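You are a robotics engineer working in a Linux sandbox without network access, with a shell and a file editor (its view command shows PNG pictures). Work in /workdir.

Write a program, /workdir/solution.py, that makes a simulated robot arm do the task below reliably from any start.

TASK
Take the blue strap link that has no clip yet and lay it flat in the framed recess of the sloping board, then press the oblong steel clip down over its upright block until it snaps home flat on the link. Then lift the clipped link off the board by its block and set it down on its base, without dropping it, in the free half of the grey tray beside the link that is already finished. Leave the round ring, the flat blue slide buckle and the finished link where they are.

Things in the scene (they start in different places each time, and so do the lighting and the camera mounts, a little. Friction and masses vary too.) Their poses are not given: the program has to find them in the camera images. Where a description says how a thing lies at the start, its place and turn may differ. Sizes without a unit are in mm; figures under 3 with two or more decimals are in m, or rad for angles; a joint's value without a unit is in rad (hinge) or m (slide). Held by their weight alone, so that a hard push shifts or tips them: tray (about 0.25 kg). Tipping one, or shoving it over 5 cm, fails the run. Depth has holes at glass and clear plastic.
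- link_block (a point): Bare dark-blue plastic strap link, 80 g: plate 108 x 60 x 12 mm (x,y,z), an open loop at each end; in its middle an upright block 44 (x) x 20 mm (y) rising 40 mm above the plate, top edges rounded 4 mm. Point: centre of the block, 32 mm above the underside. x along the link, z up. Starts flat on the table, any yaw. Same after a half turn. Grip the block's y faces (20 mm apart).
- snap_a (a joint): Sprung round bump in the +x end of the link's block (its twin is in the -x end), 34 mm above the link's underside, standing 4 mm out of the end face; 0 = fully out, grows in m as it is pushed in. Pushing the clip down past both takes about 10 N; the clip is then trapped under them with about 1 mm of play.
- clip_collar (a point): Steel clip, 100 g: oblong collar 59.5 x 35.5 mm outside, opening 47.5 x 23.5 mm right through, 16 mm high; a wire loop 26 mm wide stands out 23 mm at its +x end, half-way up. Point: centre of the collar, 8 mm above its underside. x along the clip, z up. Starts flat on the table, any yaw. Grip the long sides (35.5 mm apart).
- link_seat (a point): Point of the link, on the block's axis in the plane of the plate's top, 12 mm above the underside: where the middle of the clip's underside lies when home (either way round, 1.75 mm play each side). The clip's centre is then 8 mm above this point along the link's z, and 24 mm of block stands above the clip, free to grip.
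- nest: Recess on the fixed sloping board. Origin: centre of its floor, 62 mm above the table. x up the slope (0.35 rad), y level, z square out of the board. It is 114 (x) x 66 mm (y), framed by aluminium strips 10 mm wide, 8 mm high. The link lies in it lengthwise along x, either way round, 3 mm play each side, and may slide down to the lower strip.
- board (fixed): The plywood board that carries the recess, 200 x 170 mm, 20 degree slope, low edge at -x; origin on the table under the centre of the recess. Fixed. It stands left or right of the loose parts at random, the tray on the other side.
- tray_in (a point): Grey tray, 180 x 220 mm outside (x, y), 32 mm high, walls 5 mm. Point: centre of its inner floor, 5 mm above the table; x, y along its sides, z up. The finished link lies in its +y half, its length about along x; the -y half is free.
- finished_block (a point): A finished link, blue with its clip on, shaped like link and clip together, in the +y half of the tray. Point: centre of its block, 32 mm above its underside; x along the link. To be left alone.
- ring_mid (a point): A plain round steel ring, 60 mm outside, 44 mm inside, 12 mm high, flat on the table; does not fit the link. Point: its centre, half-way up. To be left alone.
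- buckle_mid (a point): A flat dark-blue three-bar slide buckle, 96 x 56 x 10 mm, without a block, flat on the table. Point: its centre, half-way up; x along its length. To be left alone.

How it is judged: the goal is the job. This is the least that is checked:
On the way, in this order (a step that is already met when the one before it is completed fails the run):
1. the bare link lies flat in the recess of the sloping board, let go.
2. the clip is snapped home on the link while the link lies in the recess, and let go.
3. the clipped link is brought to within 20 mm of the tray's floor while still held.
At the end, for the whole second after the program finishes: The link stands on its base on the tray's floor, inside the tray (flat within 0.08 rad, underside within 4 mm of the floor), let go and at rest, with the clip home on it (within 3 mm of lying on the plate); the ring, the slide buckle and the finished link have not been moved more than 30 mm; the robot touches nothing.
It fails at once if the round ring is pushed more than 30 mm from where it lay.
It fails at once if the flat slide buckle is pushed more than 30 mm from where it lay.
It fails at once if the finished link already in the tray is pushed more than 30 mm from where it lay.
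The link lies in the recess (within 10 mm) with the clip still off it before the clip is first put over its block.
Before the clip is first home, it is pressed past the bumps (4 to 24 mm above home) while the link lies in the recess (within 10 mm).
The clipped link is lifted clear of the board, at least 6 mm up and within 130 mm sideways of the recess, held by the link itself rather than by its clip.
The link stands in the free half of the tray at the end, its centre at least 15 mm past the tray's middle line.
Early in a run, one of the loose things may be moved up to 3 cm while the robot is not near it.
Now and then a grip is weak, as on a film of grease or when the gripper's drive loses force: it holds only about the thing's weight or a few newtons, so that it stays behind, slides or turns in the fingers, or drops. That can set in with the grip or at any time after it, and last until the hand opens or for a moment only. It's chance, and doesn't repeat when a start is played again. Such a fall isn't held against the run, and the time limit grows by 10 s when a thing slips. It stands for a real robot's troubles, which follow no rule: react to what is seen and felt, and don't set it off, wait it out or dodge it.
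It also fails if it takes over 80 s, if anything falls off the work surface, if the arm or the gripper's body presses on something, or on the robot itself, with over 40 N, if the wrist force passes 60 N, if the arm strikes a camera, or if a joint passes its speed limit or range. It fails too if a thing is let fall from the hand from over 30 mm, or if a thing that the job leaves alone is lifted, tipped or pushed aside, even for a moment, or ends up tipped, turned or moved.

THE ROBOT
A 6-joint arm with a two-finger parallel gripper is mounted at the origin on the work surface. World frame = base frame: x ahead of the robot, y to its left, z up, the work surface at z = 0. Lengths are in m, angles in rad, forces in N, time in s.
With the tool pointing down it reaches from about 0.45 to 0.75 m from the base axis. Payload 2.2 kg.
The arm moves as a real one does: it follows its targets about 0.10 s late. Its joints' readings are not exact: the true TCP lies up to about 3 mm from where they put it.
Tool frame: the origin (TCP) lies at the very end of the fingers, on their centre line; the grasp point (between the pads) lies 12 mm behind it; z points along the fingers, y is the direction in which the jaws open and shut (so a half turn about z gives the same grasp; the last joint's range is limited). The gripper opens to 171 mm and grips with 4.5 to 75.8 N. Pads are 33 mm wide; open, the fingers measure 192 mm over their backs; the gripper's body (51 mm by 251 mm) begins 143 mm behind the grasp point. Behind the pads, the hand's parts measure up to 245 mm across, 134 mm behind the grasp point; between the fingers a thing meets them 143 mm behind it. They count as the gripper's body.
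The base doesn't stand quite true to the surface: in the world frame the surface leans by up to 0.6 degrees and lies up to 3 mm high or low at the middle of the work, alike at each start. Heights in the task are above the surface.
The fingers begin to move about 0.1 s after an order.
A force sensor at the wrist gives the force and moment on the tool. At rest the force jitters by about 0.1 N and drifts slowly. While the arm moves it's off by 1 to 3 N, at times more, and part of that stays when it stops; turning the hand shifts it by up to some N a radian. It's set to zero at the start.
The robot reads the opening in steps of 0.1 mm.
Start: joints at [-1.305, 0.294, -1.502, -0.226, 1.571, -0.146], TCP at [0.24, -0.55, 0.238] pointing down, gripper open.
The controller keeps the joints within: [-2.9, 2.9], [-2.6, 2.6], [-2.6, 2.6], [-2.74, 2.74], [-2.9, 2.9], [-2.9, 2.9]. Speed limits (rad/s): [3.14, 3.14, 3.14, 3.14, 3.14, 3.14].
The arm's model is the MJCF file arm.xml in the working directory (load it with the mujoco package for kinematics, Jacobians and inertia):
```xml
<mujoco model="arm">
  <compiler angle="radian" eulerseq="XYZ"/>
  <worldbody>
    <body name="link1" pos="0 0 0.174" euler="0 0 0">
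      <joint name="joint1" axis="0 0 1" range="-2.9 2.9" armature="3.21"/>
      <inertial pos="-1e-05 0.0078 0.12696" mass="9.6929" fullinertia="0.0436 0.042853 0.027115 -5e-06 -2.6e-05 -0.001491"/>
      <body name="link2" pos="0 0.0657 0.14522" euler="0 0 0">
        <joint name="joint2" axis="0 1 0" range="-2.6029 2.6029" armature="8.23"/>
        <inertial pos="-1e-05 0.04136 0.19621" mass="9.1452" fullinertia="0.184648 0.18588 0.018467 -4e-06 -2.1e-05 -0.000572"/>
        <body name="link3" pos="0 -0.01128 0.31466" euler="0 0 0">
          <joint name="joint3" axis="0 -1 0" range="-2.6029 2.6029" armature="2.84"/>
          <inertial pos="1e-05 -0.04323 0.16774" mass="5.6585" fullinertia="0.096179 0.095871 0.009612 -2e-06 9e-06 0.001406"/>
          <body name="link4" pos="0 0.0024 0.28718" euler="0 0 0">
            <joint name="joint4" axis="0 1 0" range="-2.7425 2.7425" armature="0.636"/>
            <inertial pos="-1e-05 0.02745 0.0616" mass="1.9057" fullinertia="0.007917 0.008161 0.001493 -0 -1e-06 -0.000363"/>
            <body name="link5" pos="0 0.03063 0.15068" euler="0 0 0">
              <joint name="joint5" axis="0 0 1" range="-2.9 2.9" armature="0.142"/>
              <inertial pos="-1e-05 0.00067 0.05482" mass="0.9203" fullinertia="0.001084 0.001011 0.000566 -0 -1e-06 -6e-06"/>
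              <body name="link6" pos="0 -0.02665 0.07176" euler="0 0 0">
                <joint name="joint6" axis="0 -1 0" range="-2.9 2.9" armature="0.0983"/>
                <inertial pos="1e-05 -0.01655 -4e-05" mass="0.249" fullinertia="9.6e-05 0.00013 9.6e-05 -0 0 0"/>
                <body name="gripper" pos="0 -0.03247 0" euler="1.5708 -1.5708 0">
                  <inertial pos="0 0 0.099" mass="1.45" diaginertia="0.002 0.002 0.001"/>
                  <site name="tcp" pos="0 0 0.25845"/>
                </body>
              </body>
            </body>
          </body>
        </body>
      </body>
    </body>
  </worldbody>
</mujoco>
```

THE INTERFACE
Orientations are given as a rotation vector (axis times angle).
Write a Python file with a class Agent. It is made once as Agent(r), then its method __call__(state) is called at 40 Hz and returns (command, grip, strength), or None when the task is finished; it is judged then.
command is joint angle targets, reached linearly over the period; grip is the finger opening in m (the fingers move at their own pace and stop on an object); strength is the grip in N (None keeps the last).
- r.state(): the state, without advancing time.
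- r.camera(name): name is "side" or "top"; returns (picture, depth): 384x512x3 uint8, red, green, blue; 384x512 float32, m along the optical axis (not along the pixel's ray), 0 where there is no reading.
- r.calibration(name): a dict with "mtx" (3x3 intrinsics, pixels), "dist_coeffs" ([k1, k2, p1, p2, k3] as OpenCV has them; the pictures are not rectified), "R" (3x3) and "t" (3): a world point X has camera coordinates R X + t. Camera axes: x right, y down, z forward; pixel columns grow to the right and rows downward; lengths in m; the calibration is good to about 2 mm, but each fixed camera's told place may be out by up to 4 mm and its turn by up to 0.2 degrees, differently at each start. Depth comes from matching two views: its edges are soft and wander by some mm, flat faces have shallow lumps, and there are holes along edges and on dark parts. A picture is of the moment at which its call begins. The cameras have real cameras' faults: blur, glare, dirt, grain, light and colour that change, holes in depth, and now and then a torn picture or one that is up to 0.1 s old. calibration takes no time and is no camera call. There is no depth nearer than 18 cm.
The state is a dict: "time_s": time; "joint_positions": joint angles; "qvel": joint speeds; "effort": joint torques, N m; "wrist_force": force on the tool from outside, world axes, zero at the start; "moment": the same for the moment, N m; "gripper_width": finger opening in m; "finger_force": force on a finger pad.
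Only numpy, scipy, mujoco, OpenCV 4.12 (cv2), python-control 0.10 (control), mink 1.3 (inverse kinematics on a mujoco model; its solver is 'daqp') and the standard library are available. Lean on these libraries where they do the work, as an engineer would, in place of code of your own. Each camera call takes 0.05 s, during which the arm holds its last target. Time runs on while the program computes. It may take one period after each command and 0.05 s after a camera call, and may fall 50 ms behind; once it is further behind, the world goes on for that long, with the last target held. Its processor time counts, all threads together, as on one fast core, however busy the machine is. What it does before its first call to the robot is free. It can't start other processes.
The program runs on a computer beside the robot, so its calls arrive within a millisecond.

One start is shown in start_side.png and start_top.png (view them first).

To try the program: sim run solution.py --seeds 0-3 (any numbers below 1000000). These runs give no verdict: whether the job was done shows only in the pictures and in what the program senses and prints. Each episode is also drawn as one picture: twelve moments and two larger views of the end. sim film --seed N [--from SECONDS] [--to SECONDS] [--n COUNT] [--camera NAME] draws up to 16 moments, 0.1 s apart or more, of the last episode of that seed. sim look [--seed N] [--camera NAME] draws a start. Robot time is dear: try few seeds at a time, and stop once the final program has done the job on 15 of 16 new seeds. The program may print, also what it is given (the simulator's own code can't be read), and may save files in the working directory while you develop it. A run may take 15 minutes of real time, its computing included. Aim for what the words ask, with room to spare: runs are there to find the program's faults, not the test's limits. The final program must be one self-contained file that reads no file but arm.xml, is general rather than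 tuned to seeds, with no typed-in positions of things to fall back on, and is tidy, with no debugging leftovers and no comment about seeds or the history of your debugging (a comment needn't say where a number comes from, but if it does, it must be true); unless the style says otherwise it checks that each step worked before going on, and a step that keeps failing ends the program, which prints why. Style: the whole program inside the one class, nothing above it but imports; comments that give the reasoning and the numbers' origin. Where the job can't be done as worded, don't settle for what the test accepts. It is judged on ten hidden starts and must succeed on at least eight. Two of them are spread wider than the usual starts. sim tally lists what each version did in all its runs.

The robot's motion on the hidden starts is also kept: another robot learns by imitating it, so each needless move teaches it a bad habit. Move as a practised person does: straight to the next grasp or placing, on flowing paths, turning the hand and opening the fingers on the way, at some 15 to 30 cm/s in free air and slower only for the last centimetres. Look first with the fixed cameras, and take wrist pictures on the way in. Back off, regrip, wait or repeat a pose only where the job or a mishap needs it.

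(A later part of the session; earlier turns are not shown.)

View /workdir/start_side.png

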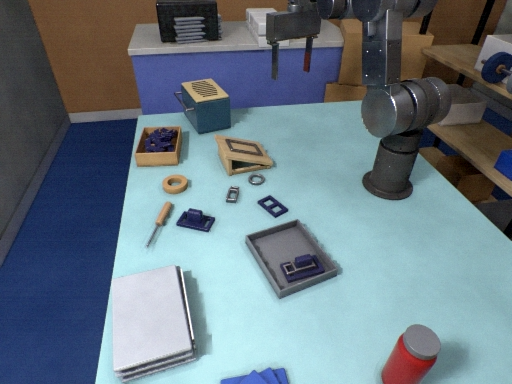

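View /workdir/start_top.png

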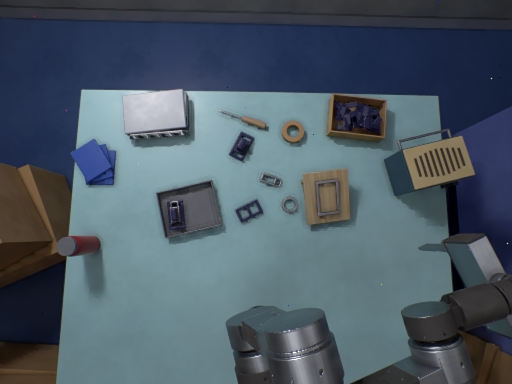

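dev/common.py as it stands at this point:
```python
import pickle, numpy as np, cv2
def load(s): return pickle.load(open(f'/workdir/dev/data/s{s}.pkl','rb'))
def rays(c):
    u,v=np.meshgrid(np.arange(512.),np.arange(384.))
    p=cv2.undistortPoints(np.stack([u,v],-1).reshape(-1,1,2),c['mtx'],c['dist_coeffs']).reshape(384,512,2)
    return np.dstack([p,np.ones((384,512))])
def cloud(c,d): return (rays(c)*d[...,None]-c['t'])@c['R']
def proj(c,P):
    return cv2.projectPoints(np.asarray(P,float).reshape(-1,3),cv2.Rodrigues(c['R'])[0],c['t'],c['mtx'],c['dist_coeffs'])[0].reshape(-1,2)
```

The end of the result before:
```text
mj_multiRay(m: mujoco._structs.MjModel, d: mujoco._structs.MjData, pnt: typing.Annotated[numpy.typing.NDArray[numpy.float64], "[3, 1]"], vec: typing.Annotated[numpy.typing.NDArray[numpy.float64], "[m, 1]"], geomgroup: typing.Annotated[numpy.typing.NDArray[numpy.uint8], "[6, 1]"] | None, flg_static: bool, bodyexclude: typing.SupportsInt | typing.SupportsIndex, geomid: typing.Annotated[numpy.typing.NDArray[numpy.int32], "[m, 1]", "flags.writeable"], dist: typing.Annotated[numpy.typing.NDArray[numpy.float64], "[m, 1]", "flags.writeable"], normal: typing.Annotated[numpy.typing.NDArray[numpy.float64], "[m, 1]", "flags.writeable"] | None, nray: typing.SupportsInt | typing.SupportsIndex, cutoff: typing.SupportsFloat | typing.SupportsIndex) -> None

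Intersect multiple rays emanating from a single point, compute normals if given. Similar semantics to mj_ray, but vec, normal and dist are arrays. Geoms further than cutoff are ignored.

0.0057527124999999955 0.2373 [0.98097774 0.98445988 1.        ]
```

```bash
cd /workdir; cat > dev/v3.py <<'E'
import sys; sys.path.insert(0,'dev')
from common import *
import warnings; warnings.simplefilter('ignore')
rows=[]
for s,pts in ((3,[(297,164),(264,148),(298,210),(192,190),(362,214)]),(7,[(247,166),(243,204),(300,202),(160,200),(370,208)]),(10,[(281,207),(271,144),(242,200),(324,205),(165,178)])):
    d=load(s); c=d['top']['cal']; P=cloud(c,np.median([f[1] for f in d['top']['f']],0))
    for n in('top','side'):
        im=np.mean([f[0] for f in d[n]['f']],0).astype(np.uint8)[...,::-1]; row=[]
        for i,(u,v) in enumerate(pts):
            a=proj(d[n]['cal'],P[v,u])[0].astype(int); h=48 if i==4 else 24
            row.append(cv2.resize(im[a[1]-h:a[1]+h,a[0]-h:a[0]+h],(336,336),interpolation=cv2.INTER_NEAREST))
        rows.append(np.hstack(row))
cv2.imwrite('dev/v.png',np.vstack(rows))
E
python dev/v3.py
```

View /workdir/dev/v.png

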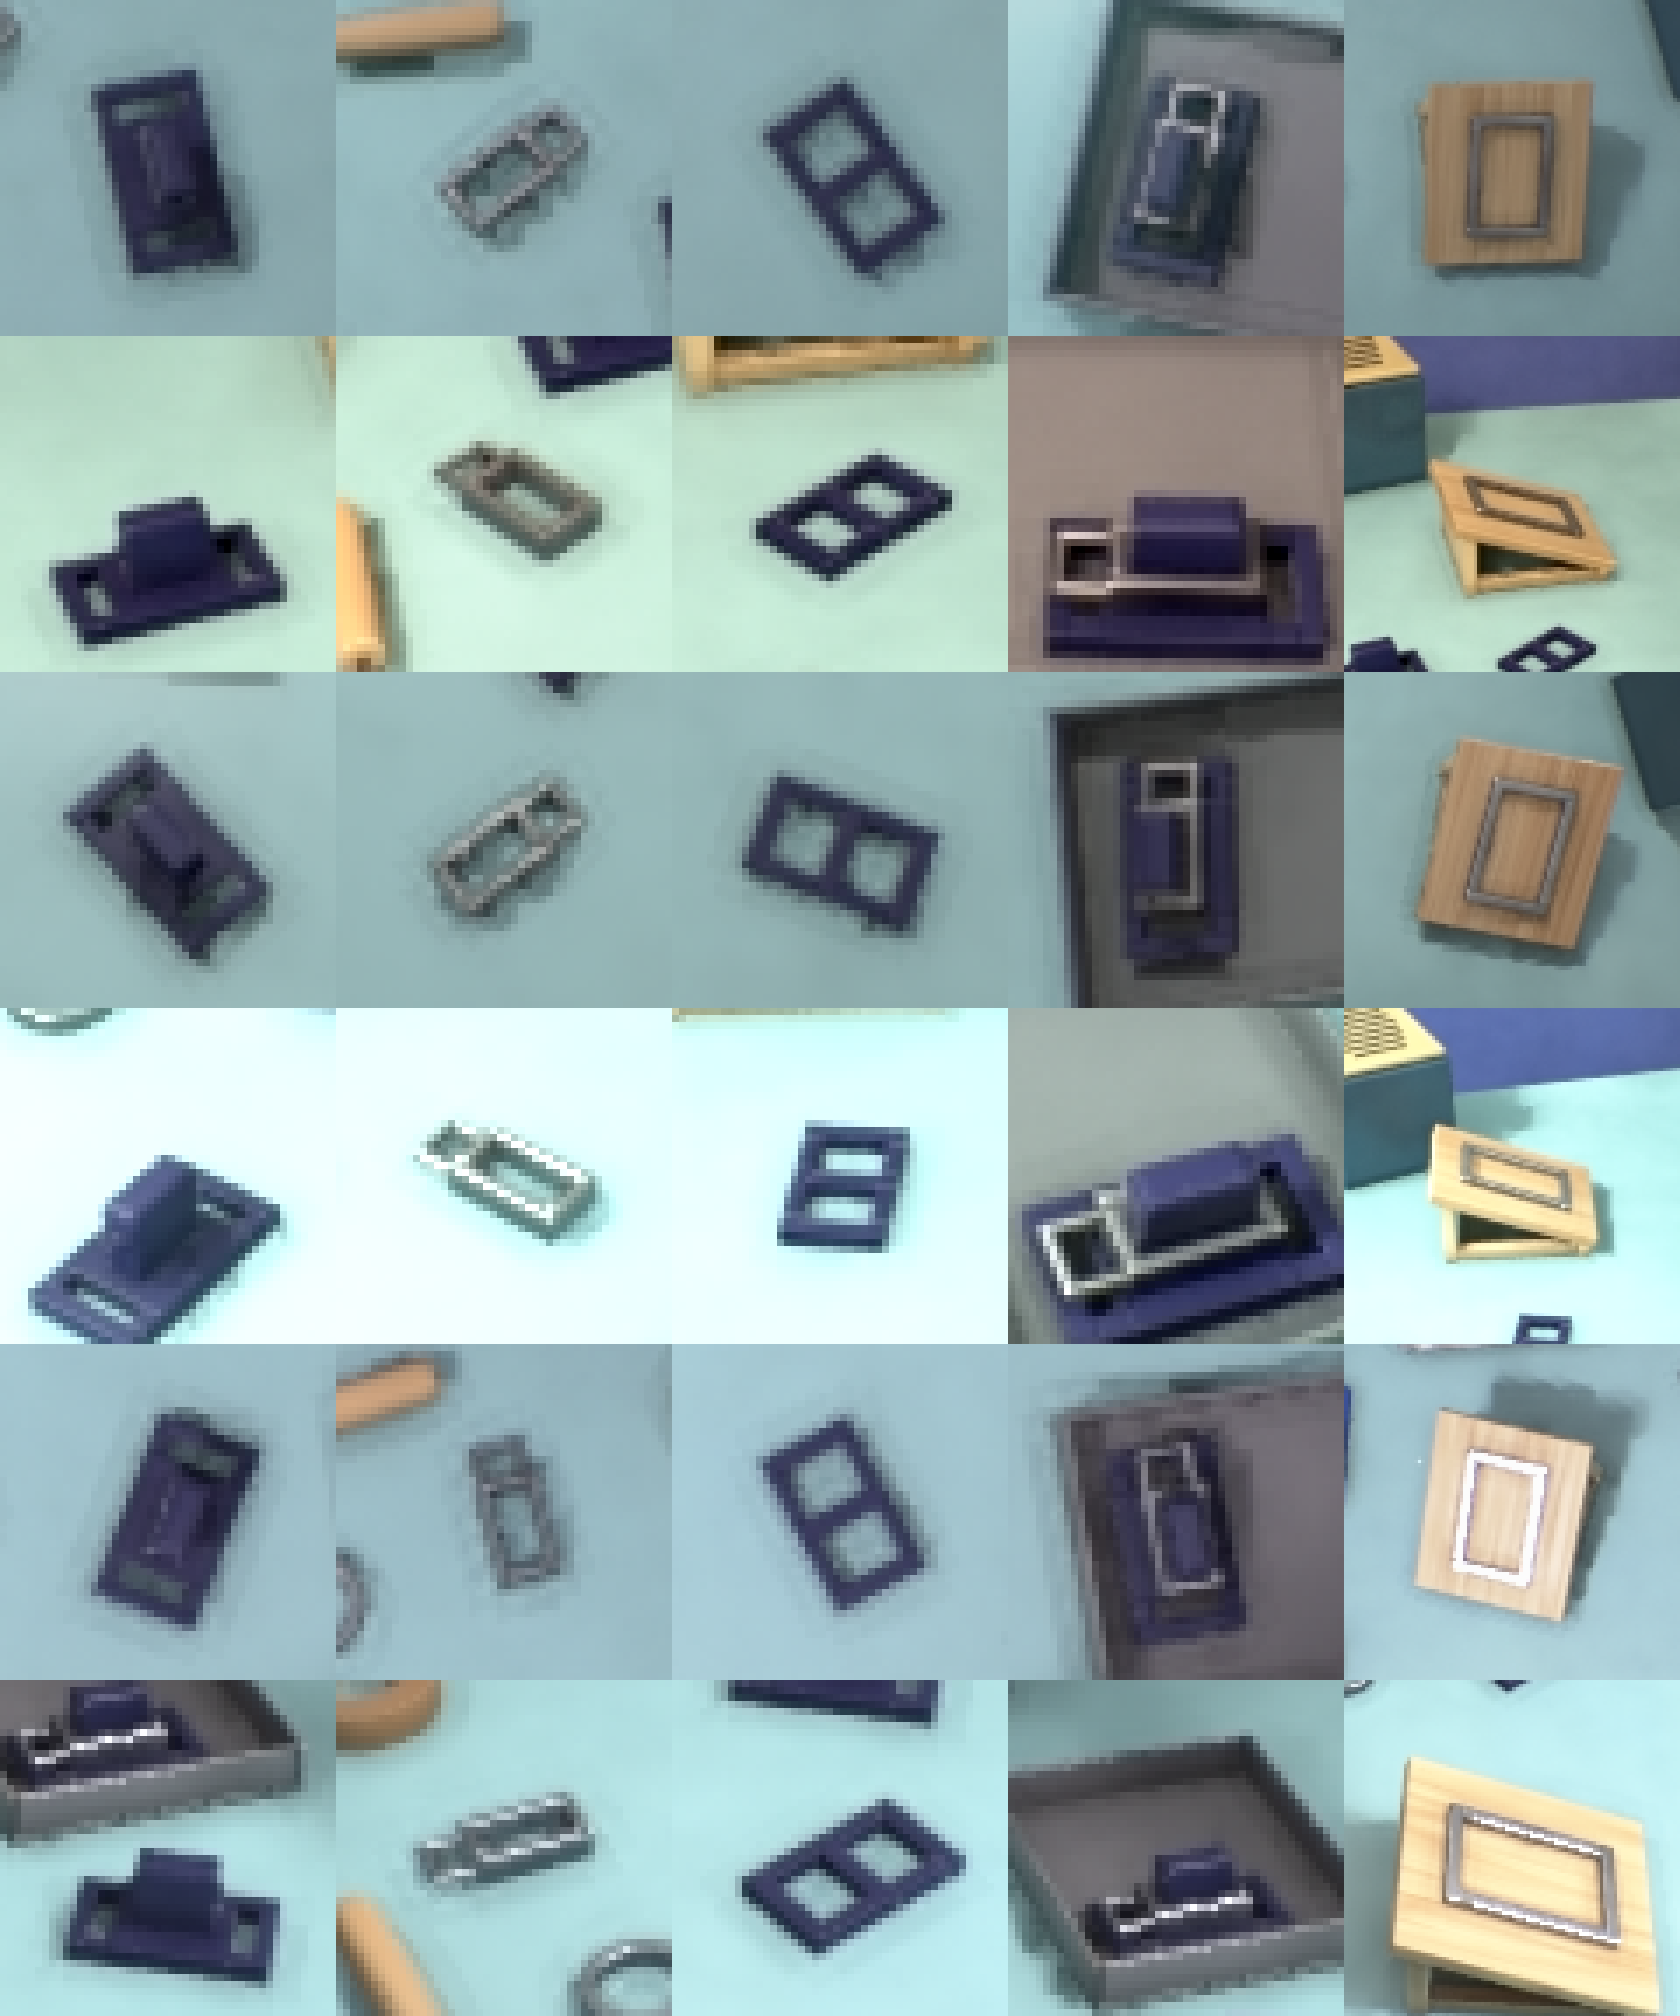

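```bash
cd /workdir; cat > dev/per.py <<'E'
import time

import cv2
import mujoco
import numpy as np
from scipy.spatial.transform import Rotation


class Agent:
    SLOPE = 0.35
    CELL = 0.004
    AREA = np.array([[0.30, -0.60], [0.90, 0.60]])

    def __init__(self, r):
        self.r = r
        cv2.setNumThreads(1)
        self.build_scene()
        self.templates = {name: self.make_templates(name, *how) for name, how in {
            "board": (2, 360, 10), "tray": (2, 180, 10), "link": (1, 180, 12), "clip": (1, 360, 15)}.items()}
        self.jitter = np.random.default_rng(0).random((2, 384, 512, 1))
        self.cameras = {}

    @staticmethod
    def rigid(xyz=(0, 0, 0), rotvec=(0, 0, 0)):
        pose = np.eye(4)
        pose[:3, :3] = cv2.Rodrigues(np.array(rotvec, float))[0]
        pose[:3, 3] = xyz
        return pose

    @staticmethod
    def carry(pose, points):
        return np.asarray(points) @ pose[:3, :3].T + pose[:3, 3]

    def build_scene(self):
        def frame(x0, x1, half, wall, z0, z1):
            return [(x0, x0 + wall, -half, half, z0, z1), (x1 - wall, x1, -half, half, z0, z1),
                    (x0, x1, -half, wall - half, z0, z1), (x0, x1, half - wall, half, z0, z1)]

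        finger = [[(-16.5, 16.5, -3, 5.2, -150, 0)], [(-16.5, 16.5, -5.2, -3, -75, 0)]]
        parts = {
            "table": [[(-2000, 2000, -2000, 2000, -10, 0)]],
            "board": [[(-100, 100, -85, 85, -12, 0)], frame(-67, 67, 43, 10, 0, 8)],
            "tray": [[(-90, 90, -110, 110, 0, 5)], frame(-90, 90, 110, 5, 0, 32)],
            "link": [frame(-54, 54, 30, 10, 0, 12) + [(-28, 28, -30, 30, 0, 12)],
                     [(-22, 22, -10, 10, 12, 49), (-20.5, 20.5, -8.5, 8.5, 12, 52)]],
            "clip": [frame(-29.75, 29.75, 17.75, 6, 0, 16), frame(25, 55, 15.5, 5, 5.5, 10.5)],
            "hand": [[(-25.5, 25.5, -125.5, 125.5, -240, -164)]],
            "finger_a": finger, "finger_b": finger}
        xml, paint, self.corners = "", [], {}
        for name, groups in parts.items():
            xml += f'<body name="{name}" mocap="true">'
            for group in groups:
                paint += [paint[-1] + 1 if paint else 0] * len(group)
                for box in np.reshape(group, (-1, 3, 2)) / 1000:
                    xml += '<geom type="box" pos="%f %f %f" size="%f %f %f"/>' % (
                        *box.mean(1), *(box[:, 1] - box[:, 0]) / 2)
            xml += "</body>"
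            boxes = np.reshape(sum(groups, []), (-1, 3, 2)) / 1000
            self.corners[name] = np.concatenate([np.stack(np.meshgrid(*b), -1).reshape(-1, 3) for b in boxes])
        self.corners["hand"] = np.stack(np.meshgrid([-.017, .017], [-.03, .03], [-.07, 0]), -1).reshape(-1, 3)
        self.scene = mujoco.MjModel.from_xml_string(f"<mujoco><worldbody>{xml}</worldbody></mujoco>")
        self.scene_data = mujoco.MjData(self.scene)
        self.paint = np.array(paint)
        self.names = list(parts)
        self.poses = {}

    def cast(self, poses, origin, rays):
        data, n = self.scene_data, rays.size // 3
        data.mocap_pos[:] = 0, 0, -50
        for name, pose in poses.items():
            i = self.names.index(name)
            data.mocap_pos[i] = pose[:3, 3]
            mujoco.mju_mat2Quat(data.mocap_quat[i], pose[:3, :3].ravel())
        mujoco.mj_kinematics(self.scene, data)
        geom, depth, normal = np.empty(n, np.int32), np.empty(n), np.empty(3 * n)
        mujoco.mj_multiRay(self.scene, data, origin, rays.ravel(), None, True, -1, geom, depth, normal, n, 30.0)
        return geom, depth, normal.reshape(n, 3)

    def relief(self, poses, x, y):
        eye = np.array([x.mean(), y.mean(), 20.0])
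        rays = np.stack(np.meshgrid(x, y, [0.0], indexing="ij"), -1).reshape(-1, 3) - eye
        depth = self.cast({**poses, "table": np.eye(4)}, eye, rays)[1]
        return ((1 - depth) * eye[2]).reshape(len(x), len(y)).astype(np.float32)

    def resting(self, name, x, y, yaw):
        pose = self.rigid((x, y, 0), (0, 0, yaw))
        return pose @ self.rigid((0, 0, 0.062), (0, -self.SLOPE, 0)) if name == "board" else pose

    def make_templates(self, name, coarse, span, step):
        cell = coarse * self.CELL
        half = int(np.linalg.norm(self.corners[name][:, :2], axis=1).max() / cell) + 3
        fine = (np.arange(4 * (2 * half + 1)) - 4 * half - 1.5) * cell / 4
        templates = []
        for yaw in np.radians(np.arange(0, span, step)):
            height = self.relief({name: self.resting(name, 0, 0, yaw)}, fine, fine)
            height = cv2.resize(height, None, fx=0.25, fy=0.25, interpolation=cv2.INTER_AREA)
            mask = cv2.dilate((height > 0.002).astype(np.float32), np.ones((3, 3)), iterations=3 - coarse)
            templates.append((yaw, cv2.GaussianBlur(height, (0, 0), 1.1 / coarse), mask))
        return coarse, templates

    def open_camera(self, name):
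        told = self.r.calibration(name)
        pixels = np.stack(np.meshgrid(np.arange(512.0), np.arange(384.0)), -1).reshape(-1, 1, 2)
        rays = cv2.undistortPoints(pixels, told["mtx"], told["dist_coeffs"]).reshape(384, 512, 2)
        pose = np.eye(4)
        pose[:3, :3], pose[:3, 3] = told["R"].T, -told["R"].T @ told["t"]
        self.cameras[name] = {"pose": pose, "mtx": told["mtx"], "dist": told["dist_coeffs"],
                              "rays": np.dstack([rays, np.ones((384, 512))]).astype(np.float32)}

    def look(self, **frames):
        views = []
        for name, count in frames.items():
            colour, depth, hits = (np.zeros((384, 512) + c, np.float32) for c in ((3,), (), ()))
            for _ in range(count):
                picture, ranges = self.r.camera(name)
                colour += picture
                depth += ranges
                hits += ranges > 0
            views.append((self.cameras[name], np.dstack([colour / count, depth / np.maximum(hits, 1)])))
        return views

    def cloud(self, view):
        camera, image = view
        points = cv2.transform(camera["rays"] * image[..., 3:], camera["pose"][:3]).reshape(-1, 3)
        x, y, z = points.T
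        (x0, y0), (x1, y1) = self.AREA
        return points[(x > x0) & (x < x1) & (y > y0) & (y < y1) & (z < 0.15) & (z > -0.04)]

    def level(self, views):
        planes = []
        for view in views:
            points = self.cloud(view)[::3]
            terms = np.c_[points[:, :2] - self.AREA.mean(0), np.ones(len(points))]
            plane = np.array([0, 0, np.median(points[:, 2])])
            for band in (0.012, 0.008, 0.006, 0.005):
                on = abs(points[:, 2] - terms @ plane) < band
                plane = np.linalg.lstsq(terms[on], points[on, 2], rcond=None)[0]
            middle = np.r_[self.AREA.mean(0), 0]
            planes.append(self.rigid(middle + (0, 0, plane[2]), (plane[1], -plane[0], 0)) @ self.rigid(-middle))
            view[0]["pose"] = np.linalg.inv(planes[-1]) @ view[0]["pose"]
        self.table = np.mean(planes, 0)
        self.poses["table"] = np.eye(4)

    def height_map(self, views):
        shape = np.round((self.AREA[1] - self.AREA[0]) / self.CELL).astype(int) + 1
        points = np.concatenate([self.cloud(view) for view in views])
        cells = np.ravel_multi_index(np.round((points[:, :2] - self.AREA[0]) / self.CELL).astype(int).T, shape)
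        total, count = (cv2.GaussianBlur(np.bincount(cells, w, shape.prod()).reshape(shape).astype(np.float32),
                                         (0, 0), 0.7) for w in (points[:, 2], None))
        return total / (count + 0.01)

    def match(self, name, heights, near=None, reach=0.05):
        coarse, templates = self.templates[name]
        if coarse > 1:
            heights = cv2.blur(heights, (3, 3))[::coarse, ::coarse]
        cell, half = coarse * self.CELL, len(templates[0][1]) // 2
        heights, low = np.pad(heights, half), np.zeros(2, int)
        if near is not None:
            low = np.maximum((near[:2] - reach - self.AREA[0]) / cell, 0).astype(int)
            high = low + int(2 * reach / cell) + 2 * half + 1
            heights = heights[low[0]:high[0], low[1]:high[1]]
        best = []
        for yaw, template, mask in templates:
            cost = (cv2.matchTemplate(heights ** 2, mask, cv2.TM_CCORR)
                    - 2 * cv2.matchTemplate(heights, template * mask, cv2.TM_CCORR))
            least, _, (col, row), _ = cv2.minMaxLoc(cost)
            best.append((1 + least / np.sum(mask * template ** 2), *(self.AREA[0] + (low + (row, col)) * cell), yaw))
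            yield
        self.dbg=sorted(best)
        return min(best)

    def patch(self, view, points, samples):
        camera, image = view
        local = self.carry(np.linalg.inv(camera["pose"]), points)
        pixels = cv2.projectPoints(local, np.zeros(3), np.zeros(3), camera["mtx"], camera["dist"])[0][:, 0]
        low = np.clip(pixels.min(0).astype(int) - 4, 0, (504, 376))
        high = np.maximum(pixels.max(0).astype(int) + 6, low + 8)
        window = np.s_[low[1]:high[1], low[0]:high[0]]
        rays = np.repeat(camera["rays"][window][:, :, None], samples, 2).astype(float)
        for axis, stride in enumerate((1 / samples, 0.618)):
            offset = (self.jitter[axis][window] + stride * np.arange(samples)) % 1 - 0.5
            rays[..., axis] += offset / camera["mtx"][axis, axis]
        outline = np.zeros(rays.shape[:2], np.uint8)
        cv2.fillConvexPoly(outline, cv2.convexHull(np.round(pixels - low).astype(np.int32)), 1)
        outline = cv2.dilate(outline, np.ones((7, 7))) > 0
        seen = image[window]
        return {"origin": camera["pose"][:3, 3].copy(), "rays": rays @ camera["pose"][:3, :3].T,
                "seen": seen, "use": outline[..., None] & np.dstack([seen[..., 3] >= 0] * 3 + [seen[..., 3] > 0])}

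    def draw(self, patch, poses, blur, repaint=False):
        geom, depth, normal = self.cast(poses, patch["origin"], patch["rays"])
        rows, cols, samples = patch["rays"].shape[:3]
        axes = self.scene_data.geom_xmat.reshape(-1, 3, 3)[geom]
        face = 3 * self.paint[geom] + abs(np.einsum("ni,nij->nj", normal, axes)).argmax(1)
        if repaint:
            used, column = np.unique(face, return_inverse=True)
            share = np.bincount(np.arange(len(face)) // samples * len(used) + column, minlength=rows * cols * len(used))
            share = share.reshape(rows, cols, -1).astype(np.float32) / samples
            share = cv2.GaussianBlur(share, (0, 0), self.CB).reshape(rows, cols, -1)[patch["use"][..., 0]]
            colours = patch["seen"][patch["use"][..., 0], :3]
            mean, weight = colours.mean(0), np.ones((len(share), 1), np.float32)
            for _ in range(2):
                tones = np.linalg.solve(share.T @ (weight * share) + 0.05 * np.eye(len(used)),
                                        share.T @ (weight * (colours - mean)))
                miss = np.abs(colours - mean - share @ tones).sum(1, keepdims=True)
                weight = 1 / (1 + (miss / (3 * np.median(miss) + 10)) ** 2)
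            patch["palette"] = np.tile(mean, (3 * self.paint[-1] + 3, 1))
            patch["palette"][used] += tones
        image = np.c_[patch["palette"][face], depth.astype(np.float32)].reshape(rows * cols, samples, 4)
        image = (sum(image[:, i] for i in range(samples)) / samples).reshape(rows, cols, 4)
        image = np.dstack([cv2.GaussianBlur(image[..., :3], (0, 0), self.CB),
                           cv2.GaussianBlur(image[..., 3], (0, 0), self.DB)])
        return image
    CB=.5
    DB=1.0
    WD=1.0
    WC=1/3
    def fit(self, views, focus, arrange, spread, blurs=(1.5, 0.7, 0, 0), samples=2):
        spread = np.array(spread, float)
        x, step = np.zeros(len(spread)), 0.0015
        start = {**self.poses, **arrange(x)}
        points = np.concatenate([self.carry(start[name], self.corners[name]) for name in focus])
        patches = [self.patch(view, points, samples) for view in views]
        for n, blur in enumerate(blurs):
            def soften(image):
                return cv2.GaussianBlur(image, (0, 0), blur) if blur else image
            info, pull = np.diag(spread ** -2), -x / spread ** 2
            for patch in patches:
                model = self.draw(patch, {**self.poses, **arrange(x)}, blur, repaint=True)
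                yield
                use = patch["use"]
                miss = (patch["seen"] - model) * use
                if use[..., 3].any():
                    miss[..., 3] -= np.median(miss[..., 3][use[..., 3]]) * use[..., 3]
                miss[..., 3] = np.clip(miss[..., 3], -0.05, 0.05)
                patch['model']=model; patch['miss']=miss
                miss, sharp = soften(miss), model
                model = soften(model)
                noise = 1.5 * np.median(abs(miss[use[..., 0]]), 0) + (2, 2, 2, 0.0005)
                edge = (cv2.Sobel(model, -1, 1, 0) ** 2 + cv2.Sobel(model, -1, 0, 1) ** 2) / 64
                variance = noise ** 2 + (0.3 + 0.5 * blur) ** 2 * edge
                weight = (use * (self.WC, self.WC, self.WC, self.WD) / (variance + miss ** 2 / 4)).ravel() / (1 + 4 * blur**2)
                if n == 0 or blurs[n - 1] > 0:
                    patch["slopes"] = []
                    for nudge in step * np.eye(len(x)) * (-1) ** n:
                        moved = self.draw(patch, {**self.poses, **arrange(x + nudge)}, blur)
                        patch["slopes"].append(soften((moved - sharp)*use).ravel() / nudge.sum())
                        yield
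                slopes = np.array(patch["slopes"])
                info += slopes * weight @ slopes.T
                pull += slopes * weight @ miss.ravel()
            x = x + np.linalg.solve(info, pull)
            self.trace.append(x)
        self.patches=patches
        return x, info
    trace=[]
    def shifted(self, pose, x, y, turn, lever):
        return self.rigid(pose[:3, 3] + (x, y, 0), (0, 0, turn / lever)) @ self.rigid(-pose[:3, 3]) @ pose
E
cat > dev/tp.py <<'E'
import sys; sys.path.insert(0,'dev')
from common import *
from per import Agent
import time
np.set_printoptions(precision=2,suppress=True,linewidth=170)
class R:
    def __init__(s,d): s.d=d; s.i={'top':0,'side':0}
    def calibration(s,n): return s.d[n]['cal']
    def camera(s,n): s.i[n]+=1; f=s.d[n]['f']; return f[(s.i[n]-1)%len(f)]
def run(g):
    try:
        while True: next(g)
    except StopIteration as e: return e.value
def pic(a):
    o=[]
    for p in a.patches:
        f=lambda x:cv2.resize(np.clip(x,0,255).astype(np.uint8),(200,200),interpolation=cv2.INTER_NEAREST)
        o+=[f(p['seen'][...,2::-1]),f(p['model'][...,2::-1]),f(128+2*p['miss'][...,2::-1]),f(128+np.repeat(p['miss'][...,3:],3,2)*8000)]
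    return np.hstack(o)
if __name__=='__main__':
  a=Agent(None); rows=[]
  for s in eval(sys.argv[1]):
    a.r=R(load(s)); a.poses={}; t=time.process_time(); T=[]
    for n in('top','side'): a.open_camera(n)
    V=a.look(top=4,side=4); a.level(V); h=a.height_map(V); T.append(time.process_time())
    c,*p=run(a.match('board',h)); B=a.resting('board',*p); T.append(time.process_time())
    xs=[run(a.fit([v],['board'],lambda x:{'board':a.shifted(B,*x,.1)},[.02]*3,blurs=(2,1,0,0),samples=1)) for v in V]; T.append(time.process_time())
    print(s,'board',round(c,2),np.array(p),xs[0][0]*1e3,xs[1][0]*1e3, np.sqrt(np.diag(np.linalg.inv(xs[1][1])))*1e3)
    m=(xs[0][0]+xs[1][0])/2
    for v,x in zip(V,xs): v[0]['pose'][:2,3]+=(m-x[0])[:2]
    a.poses['board']=B=a.shifted(B,*m,.1)
    run(a.fit(V,['board'],lambda x:{'board':a.shifted(B,*x,.1)},[.02]*3,blurs=(0,),samples=1)); rows.append(pic(a))
    h=a.height_map(V); T.append(time.process_time())
    for n in('tray','link','clip'):
        c,*p=run(a.match(n,h)); P=a.resting(n,*p); T.append(time.process_time())
        h2=h.copy(); i,j=((p[:2]-a.AREA[0])/a.CELL).astype(int); k={'tray':30,'link':14,'clip':9}[n]; h2[i-k:i+k,j-k:j+k]=0
        c2=run(a.match(n,h2))[0]; T[-1]=time.process_time()
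        fit=lambda V:run(a.fit(V,[n],lambda x:{n:a.shifted(P,*x,.05)},[.02]*3,samples=1 if n=='tray' else 3))[0]
        x0,x1=fit(V[:1]),fit(V[1:]); a.trace=[]; t0=time.process_time(); x=fit(V); rows.append(pic(a))
        print('   ',n,round(c,2),round(c2,2),np.array(p),x*1e3,'top-side',(x0-x1)*1e3,'laststep',(a.trace[-1]-a.trace[-2])*1e3,round(time.process_time()-t0,2))
        a.poses[n]=a.shifted(P,*x,.05)
        if n=='tray': h=h2
    print('   ',np.diff([t]+T))
  cv2.imwrite('dev/v.png',np.vstack(rows[:8]))
E
OMP_NUM_THREADS=1 OPENBLAS_NUM_THREADS=1 python dev/tp.py 'range(12)'
```

View /workdir/dev/v.png

```text
0 board 0.04 [0.43 0.36 5.93] [1.82 3.04 4.12] [-1.92  2.01  4.9 ] [0.02 0.03 0.04]
    tray 0.75 0.83 [ 0.48 -0.31  0.17] [-0.64  5.72 -1.57] top-side [0.99 0.83 1.1 ] laststep [-0.07  0.34 -0.01] 0.15
    link 0.06 0.41 [0.51 0.03 1.47] [ 1.87  3.17 -6.82] top-side [ 0.97 -1.82  1.33] laststep [-0.04  0.11 -0.36] 0.12
    clip 0.15 0.32 [0.6  0.21 3.4 ] [-2.39  0.81  3.48] top-side [ 1.17 -0.38 -1.57] laststep [-0.    0.07  0.23] 0.1
    [0.22 0.04 0.22 0.1  0.03 0.38 0.37]
1 board 0.05 [ 0.58 -0.26  0.17] [-1.23  8.93  5.34] [0.8  1.18 5.98] [0.09 0.1  0.14]
    tray 0.58 0.86 [0.58 0.18 0.  ] [-2.2   4.8   0.27] top-side [0.32 2.32 0.66] laststep [-0.14  0.48  0.01] 0.17
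    link 0.05 0.42 [0.39 0.16 0.21] [1.5  1.35 0.11] top-side [1.03 1.06 0.43] laststep [0.14 0.14 0.14] 0.14
    clip 0.25 0.37 [0.69 0.01 0.26] [-1.72 -1.    2.5 ] top-side [-2.71 -0.13 -0.81] laststep [-0.07  0.06  0.16] 0.07
    [0.13 0.03 0.09 0.05 0.02 0.41 0.39]
2 board 0.03 [0.48 0.42 6.11] [ 0.97  2.33 -5.33] [ 2.89  6.39 -5.74] [0.03 0.03 0.04]
    tray 0.78 0.78 [ 0.39 -0.48  2.97] [-0.14  2.92  0.23] top-side [ 1.84 -3.26  4.13] laststep [0.19 0.22 0.04] 0.13
    link 0.05 0.39 [ 0.54 -0.18  2.51] [-2.87  2.85  0.32] top-side [-0.25 -0.3   0.34] laststep [0.01 0.18 0.07] 0.11
    clip 0.15 0.33 [ 0.57 -0.02  2.36] [-0.71  2.3  -1.05] top-side [-1.55  1.57  1.16] laststep [0.14 0.16 0.17] 0.07
    [0.14 0.03 0.2  0.08 0.03 0.33 0.33]
3 board 0.04 [ 0.42 -0.34  0.  ] [3.9  4.93 3.92] [ 3.32  8.13 -0.69] [0.09 0.11 0.14]
    tray 0.58 0.89 [0.48 0.15 2.97] [ 1.2   4.39 -0.95] top-side [-0.01 -2.44 -0.21] laststep [ 0.04  0.32 -0.01] 0.18
    link 0.05 0.4 [ 0.62 -0.1   0.21] [-0.15  3.56  1.02] top-side [ 0.8  -0.73 -0.69] laststep [ 0.1   0.16 -0.07] 0.13
    clip 0.13 0.38 [0.68 0.04 5.5 ] [-2.    1.23 -4.42] top-side [ 1.85 -0.09  0.08] laststep [-0.07  0.06 -0.24] 0.07
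    [0.14 0.03 0.09 0.05 0.03 0.42 0.38]
4 board 0.03 [0.56 0.41 6.11] [-1.79  6.01 -5.97] [-1.05  6.36 -5.26] [0.02 0.03 0.03]
    tray 0.84 0.85 [ 0.52 -0.03  0.  ] [0.22 1.22 0.06] top-side [-0.84  1.84 -0.19] laststep [0.1  0.28 0.14] 0.12
    link 0.09 0.41 [ 0.7  -0.02  0.63] [-0.09  4.74  4.91] top-side [-3.77 -0.28 -0.5 ] laststep [0.2  0.17 0.3 ] 0.15
    clip 0.33 0.43 [ 0.48 -0.4   3.14] [2.78 0.91 2.66] top-side [ 0.12 -3.44  4.7 ] laststep [-0.02  0.15  0.03] 0.08
    [0.11 0.02 0.16 0.06 0.02 0.29 0.4 ]
5 board 0.05 [ 0.38 -0.3   6.11] [-0.84  5.73  3.33] [1.41 6.23 1.01] [0.09 0.11 0.11]
    tray 0.6 0.85 [0.56 0.29 2.79] [-0.67  1.22  1.77] top-side [ 0.24  1.72 -2.77] laststep [0.04 0.12 0.27] 0.17
    link 0.05 0.36 [ 0.64 -0.14  2.72] [-0.85  1.88  3.18] top-side [-0.09 -1.1   0.35] laststep [0.02 0.22 0.26] 0.09
    clip 0.35 0.36 [0.52 0.12 3.14] [-0.67  2.95  0.73] top-side [-0.08 -1.52  3.24] laststep [-0.02  0.29  0.1 ] 0.08
    [0.11 0.02 0.11 0.06 0.03 0.41 0.3 ]
6 board 0.03 [0.6  0.36 0.  ] [-2.9   3.21 -4.31] [-1.2   6.09 -6.59] [0.03 0.03 0.04]
    tray 0.79 0.87 [0.59 0.05 0.  ] [ 1.72 -0.2   0.09] top-side [-0.73  1.92 -0.32] laststep [0.2  0.12 0.13] 0.12
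    link 0.04 0.42 [0.42 0.17 1.47] [0.51 1.16 0.82] top-side [ 1.62 -0.59  0.34] laststep [-0.1   0.08  0.12] 0.09
    clip 0.36 0.42 [ 0.46 -0.1   0.  ] [ 1.84  4.83 -1.79] top-side [-2.08 -9.19 -2.22] laststep [ 0.19  0.42 -0.72] 0.07
    [0.12 0.02 0.13 0.06 0.03 0.32 0.27]
7 board 0.04 [ 0.47 -0.38  6.11] [-0.97 11.92 -0.1 ] [ 2.86 11.84 -0.57] [0.12 0.16 0.13]
    tray 0.71 0.87 [0.5  0.28 0.17] [ 1.03  2.88 -1.38] top-side [0.92 2.8  0.27] laststep [-0.01  0.38  0.06] 0.16
    link 0.04 0.37 [0.63 0.09 0.84] [-1.45  3.35 -3.28] top-side [ 0.43 -1.36 -1.26] laststep [ 0.07  0.14 -0.1 ] 0.13
    clip 0.17 0.35 [0.47 0.11 5.5 ] [ 0.01  2.76 -2.76] top-side [ 0.17 -2.39  3.96] laststep [ 0.16  0.26 -0.39] 0.07
    [0.12 0.03 0.1  0.04 0.02 0.4  0.39]
8 board 0.04 [0.48 0.27 0.17] [ 2.74 -1.63 -0.25] [ 2.58 -1.73 -0.36] [0.04 0.05 0.05]
    tray 0.79 0.87 [ 0.56 -0.1   1.4 ] [-2.08 -0.77  0.7 ] top-side [2.15 0.08 0.21] laststep [-0.08 -0.07  0.17] 0.11
    link 0.09 0.39 [ 0.41 -0.1   2.3 ] [-0.12  2.62  3.32] top-side [ 0.39 -0.68  1.43] laststep [ 0.06 -0.05  0.19] 0.12
    clip 0.31 0.34 [ 0.54 -0.35  1.57] [1.12 2.52 2.61] top-side [ -4.54 -11.53   4.99] laststep [ 0.04  0.35 -0.38] 0.05
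    [0.12 0.02 0.11 0.05 0.03 0.3  0.34]
9 board 0.05 [ 0.41 -0.41  0.17] [ 1.6   9.42 -0.54] [ 3.22  7.34 -1.11] [0.1  0.12 0.14]
    tray 0.72 0.87 [0.63 0.25 0.17] [ 1.85 -0.4  -0.41] top-side [ 1.31  1.8  -1.11] laststep [0.17 0.06 0.1 ] 0.21
    link 0.08 0.43 [ 0.5  -0.15  0.42] [-1.65  0.94 -0.02] top-side [ 4.06 -3.78  1.15] laststep [-0.05  0.16 -0.1 ] 0.13
    clip 0.17 0.38 [ 0.59 -0.04  2.36] [-2.66  4.33 -1.62] top-side [ 6.08 -6.51  1.97] laststep [-0.07  0.21 -0.21] 0.09
    [0.14 0.03 0.12 0.06 0.03 0.48 0.38]
10 board 0.03 [0.54 0.38 6.11] [-1.47  0.15 -2.84] [-3.3   5.22 -4.  ] [0.03 0.03 0.04]
    tray 0.68 0.8 [ 0.46 -0.38  0.17] [ 1.14  2.62 -1.11] top-side [-0.48  1.48 -0.16] laststep [0.14 0.17 0.01] 0.14
    link 0.04 0.37 [ 0.44 -0.07  2.72] [-0.61  0.69  2.98] top-side [ 0.05  0.89 -0.22] laststep [0.11 0.11 0.22] 0.13
    clip 0.21 0.34 [ 0.7  -0.03  0.26] [-1.84  3.27  0.58] top-side [-2.05 -0.53  0.14] laststep [0.   0.13 0.08] 0.08
    [0.13 0.03 0.19 0.08 0.03 0.37 0.38]
11 board 0.04 [0.47 0.38 6.11] [-2.15  6.46 -8.67] [ 4.92  6.59 -8.46] [0.04 0.04 0.05]
    tray 0.76 0.76 [ 0.35 -0.34  2.97] [ 1.74  2.55 -0.64] top-side [ 1.09 -4.4   1.56] laststep [0.13 0.34 0.06] 0.14
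    link 0.04 0.4 [0.5  0.01 0.42] [ 1.88  1.71 -1.01] top-side [-0.58  1.6  -0.34] laststep [ 0.14  0.12 -0.14] 0.15
    clip 0.19 0.33 [ 0.54 -0.18  4.71] [1.25 1.3  3.33] top-side [ 1.11  0.77 -0.41] laststep [ 0.11 -0.08 -0.19] 0.06
    [0.13 0.03 0.19 0.09 0.04 0.36 0.41]
```

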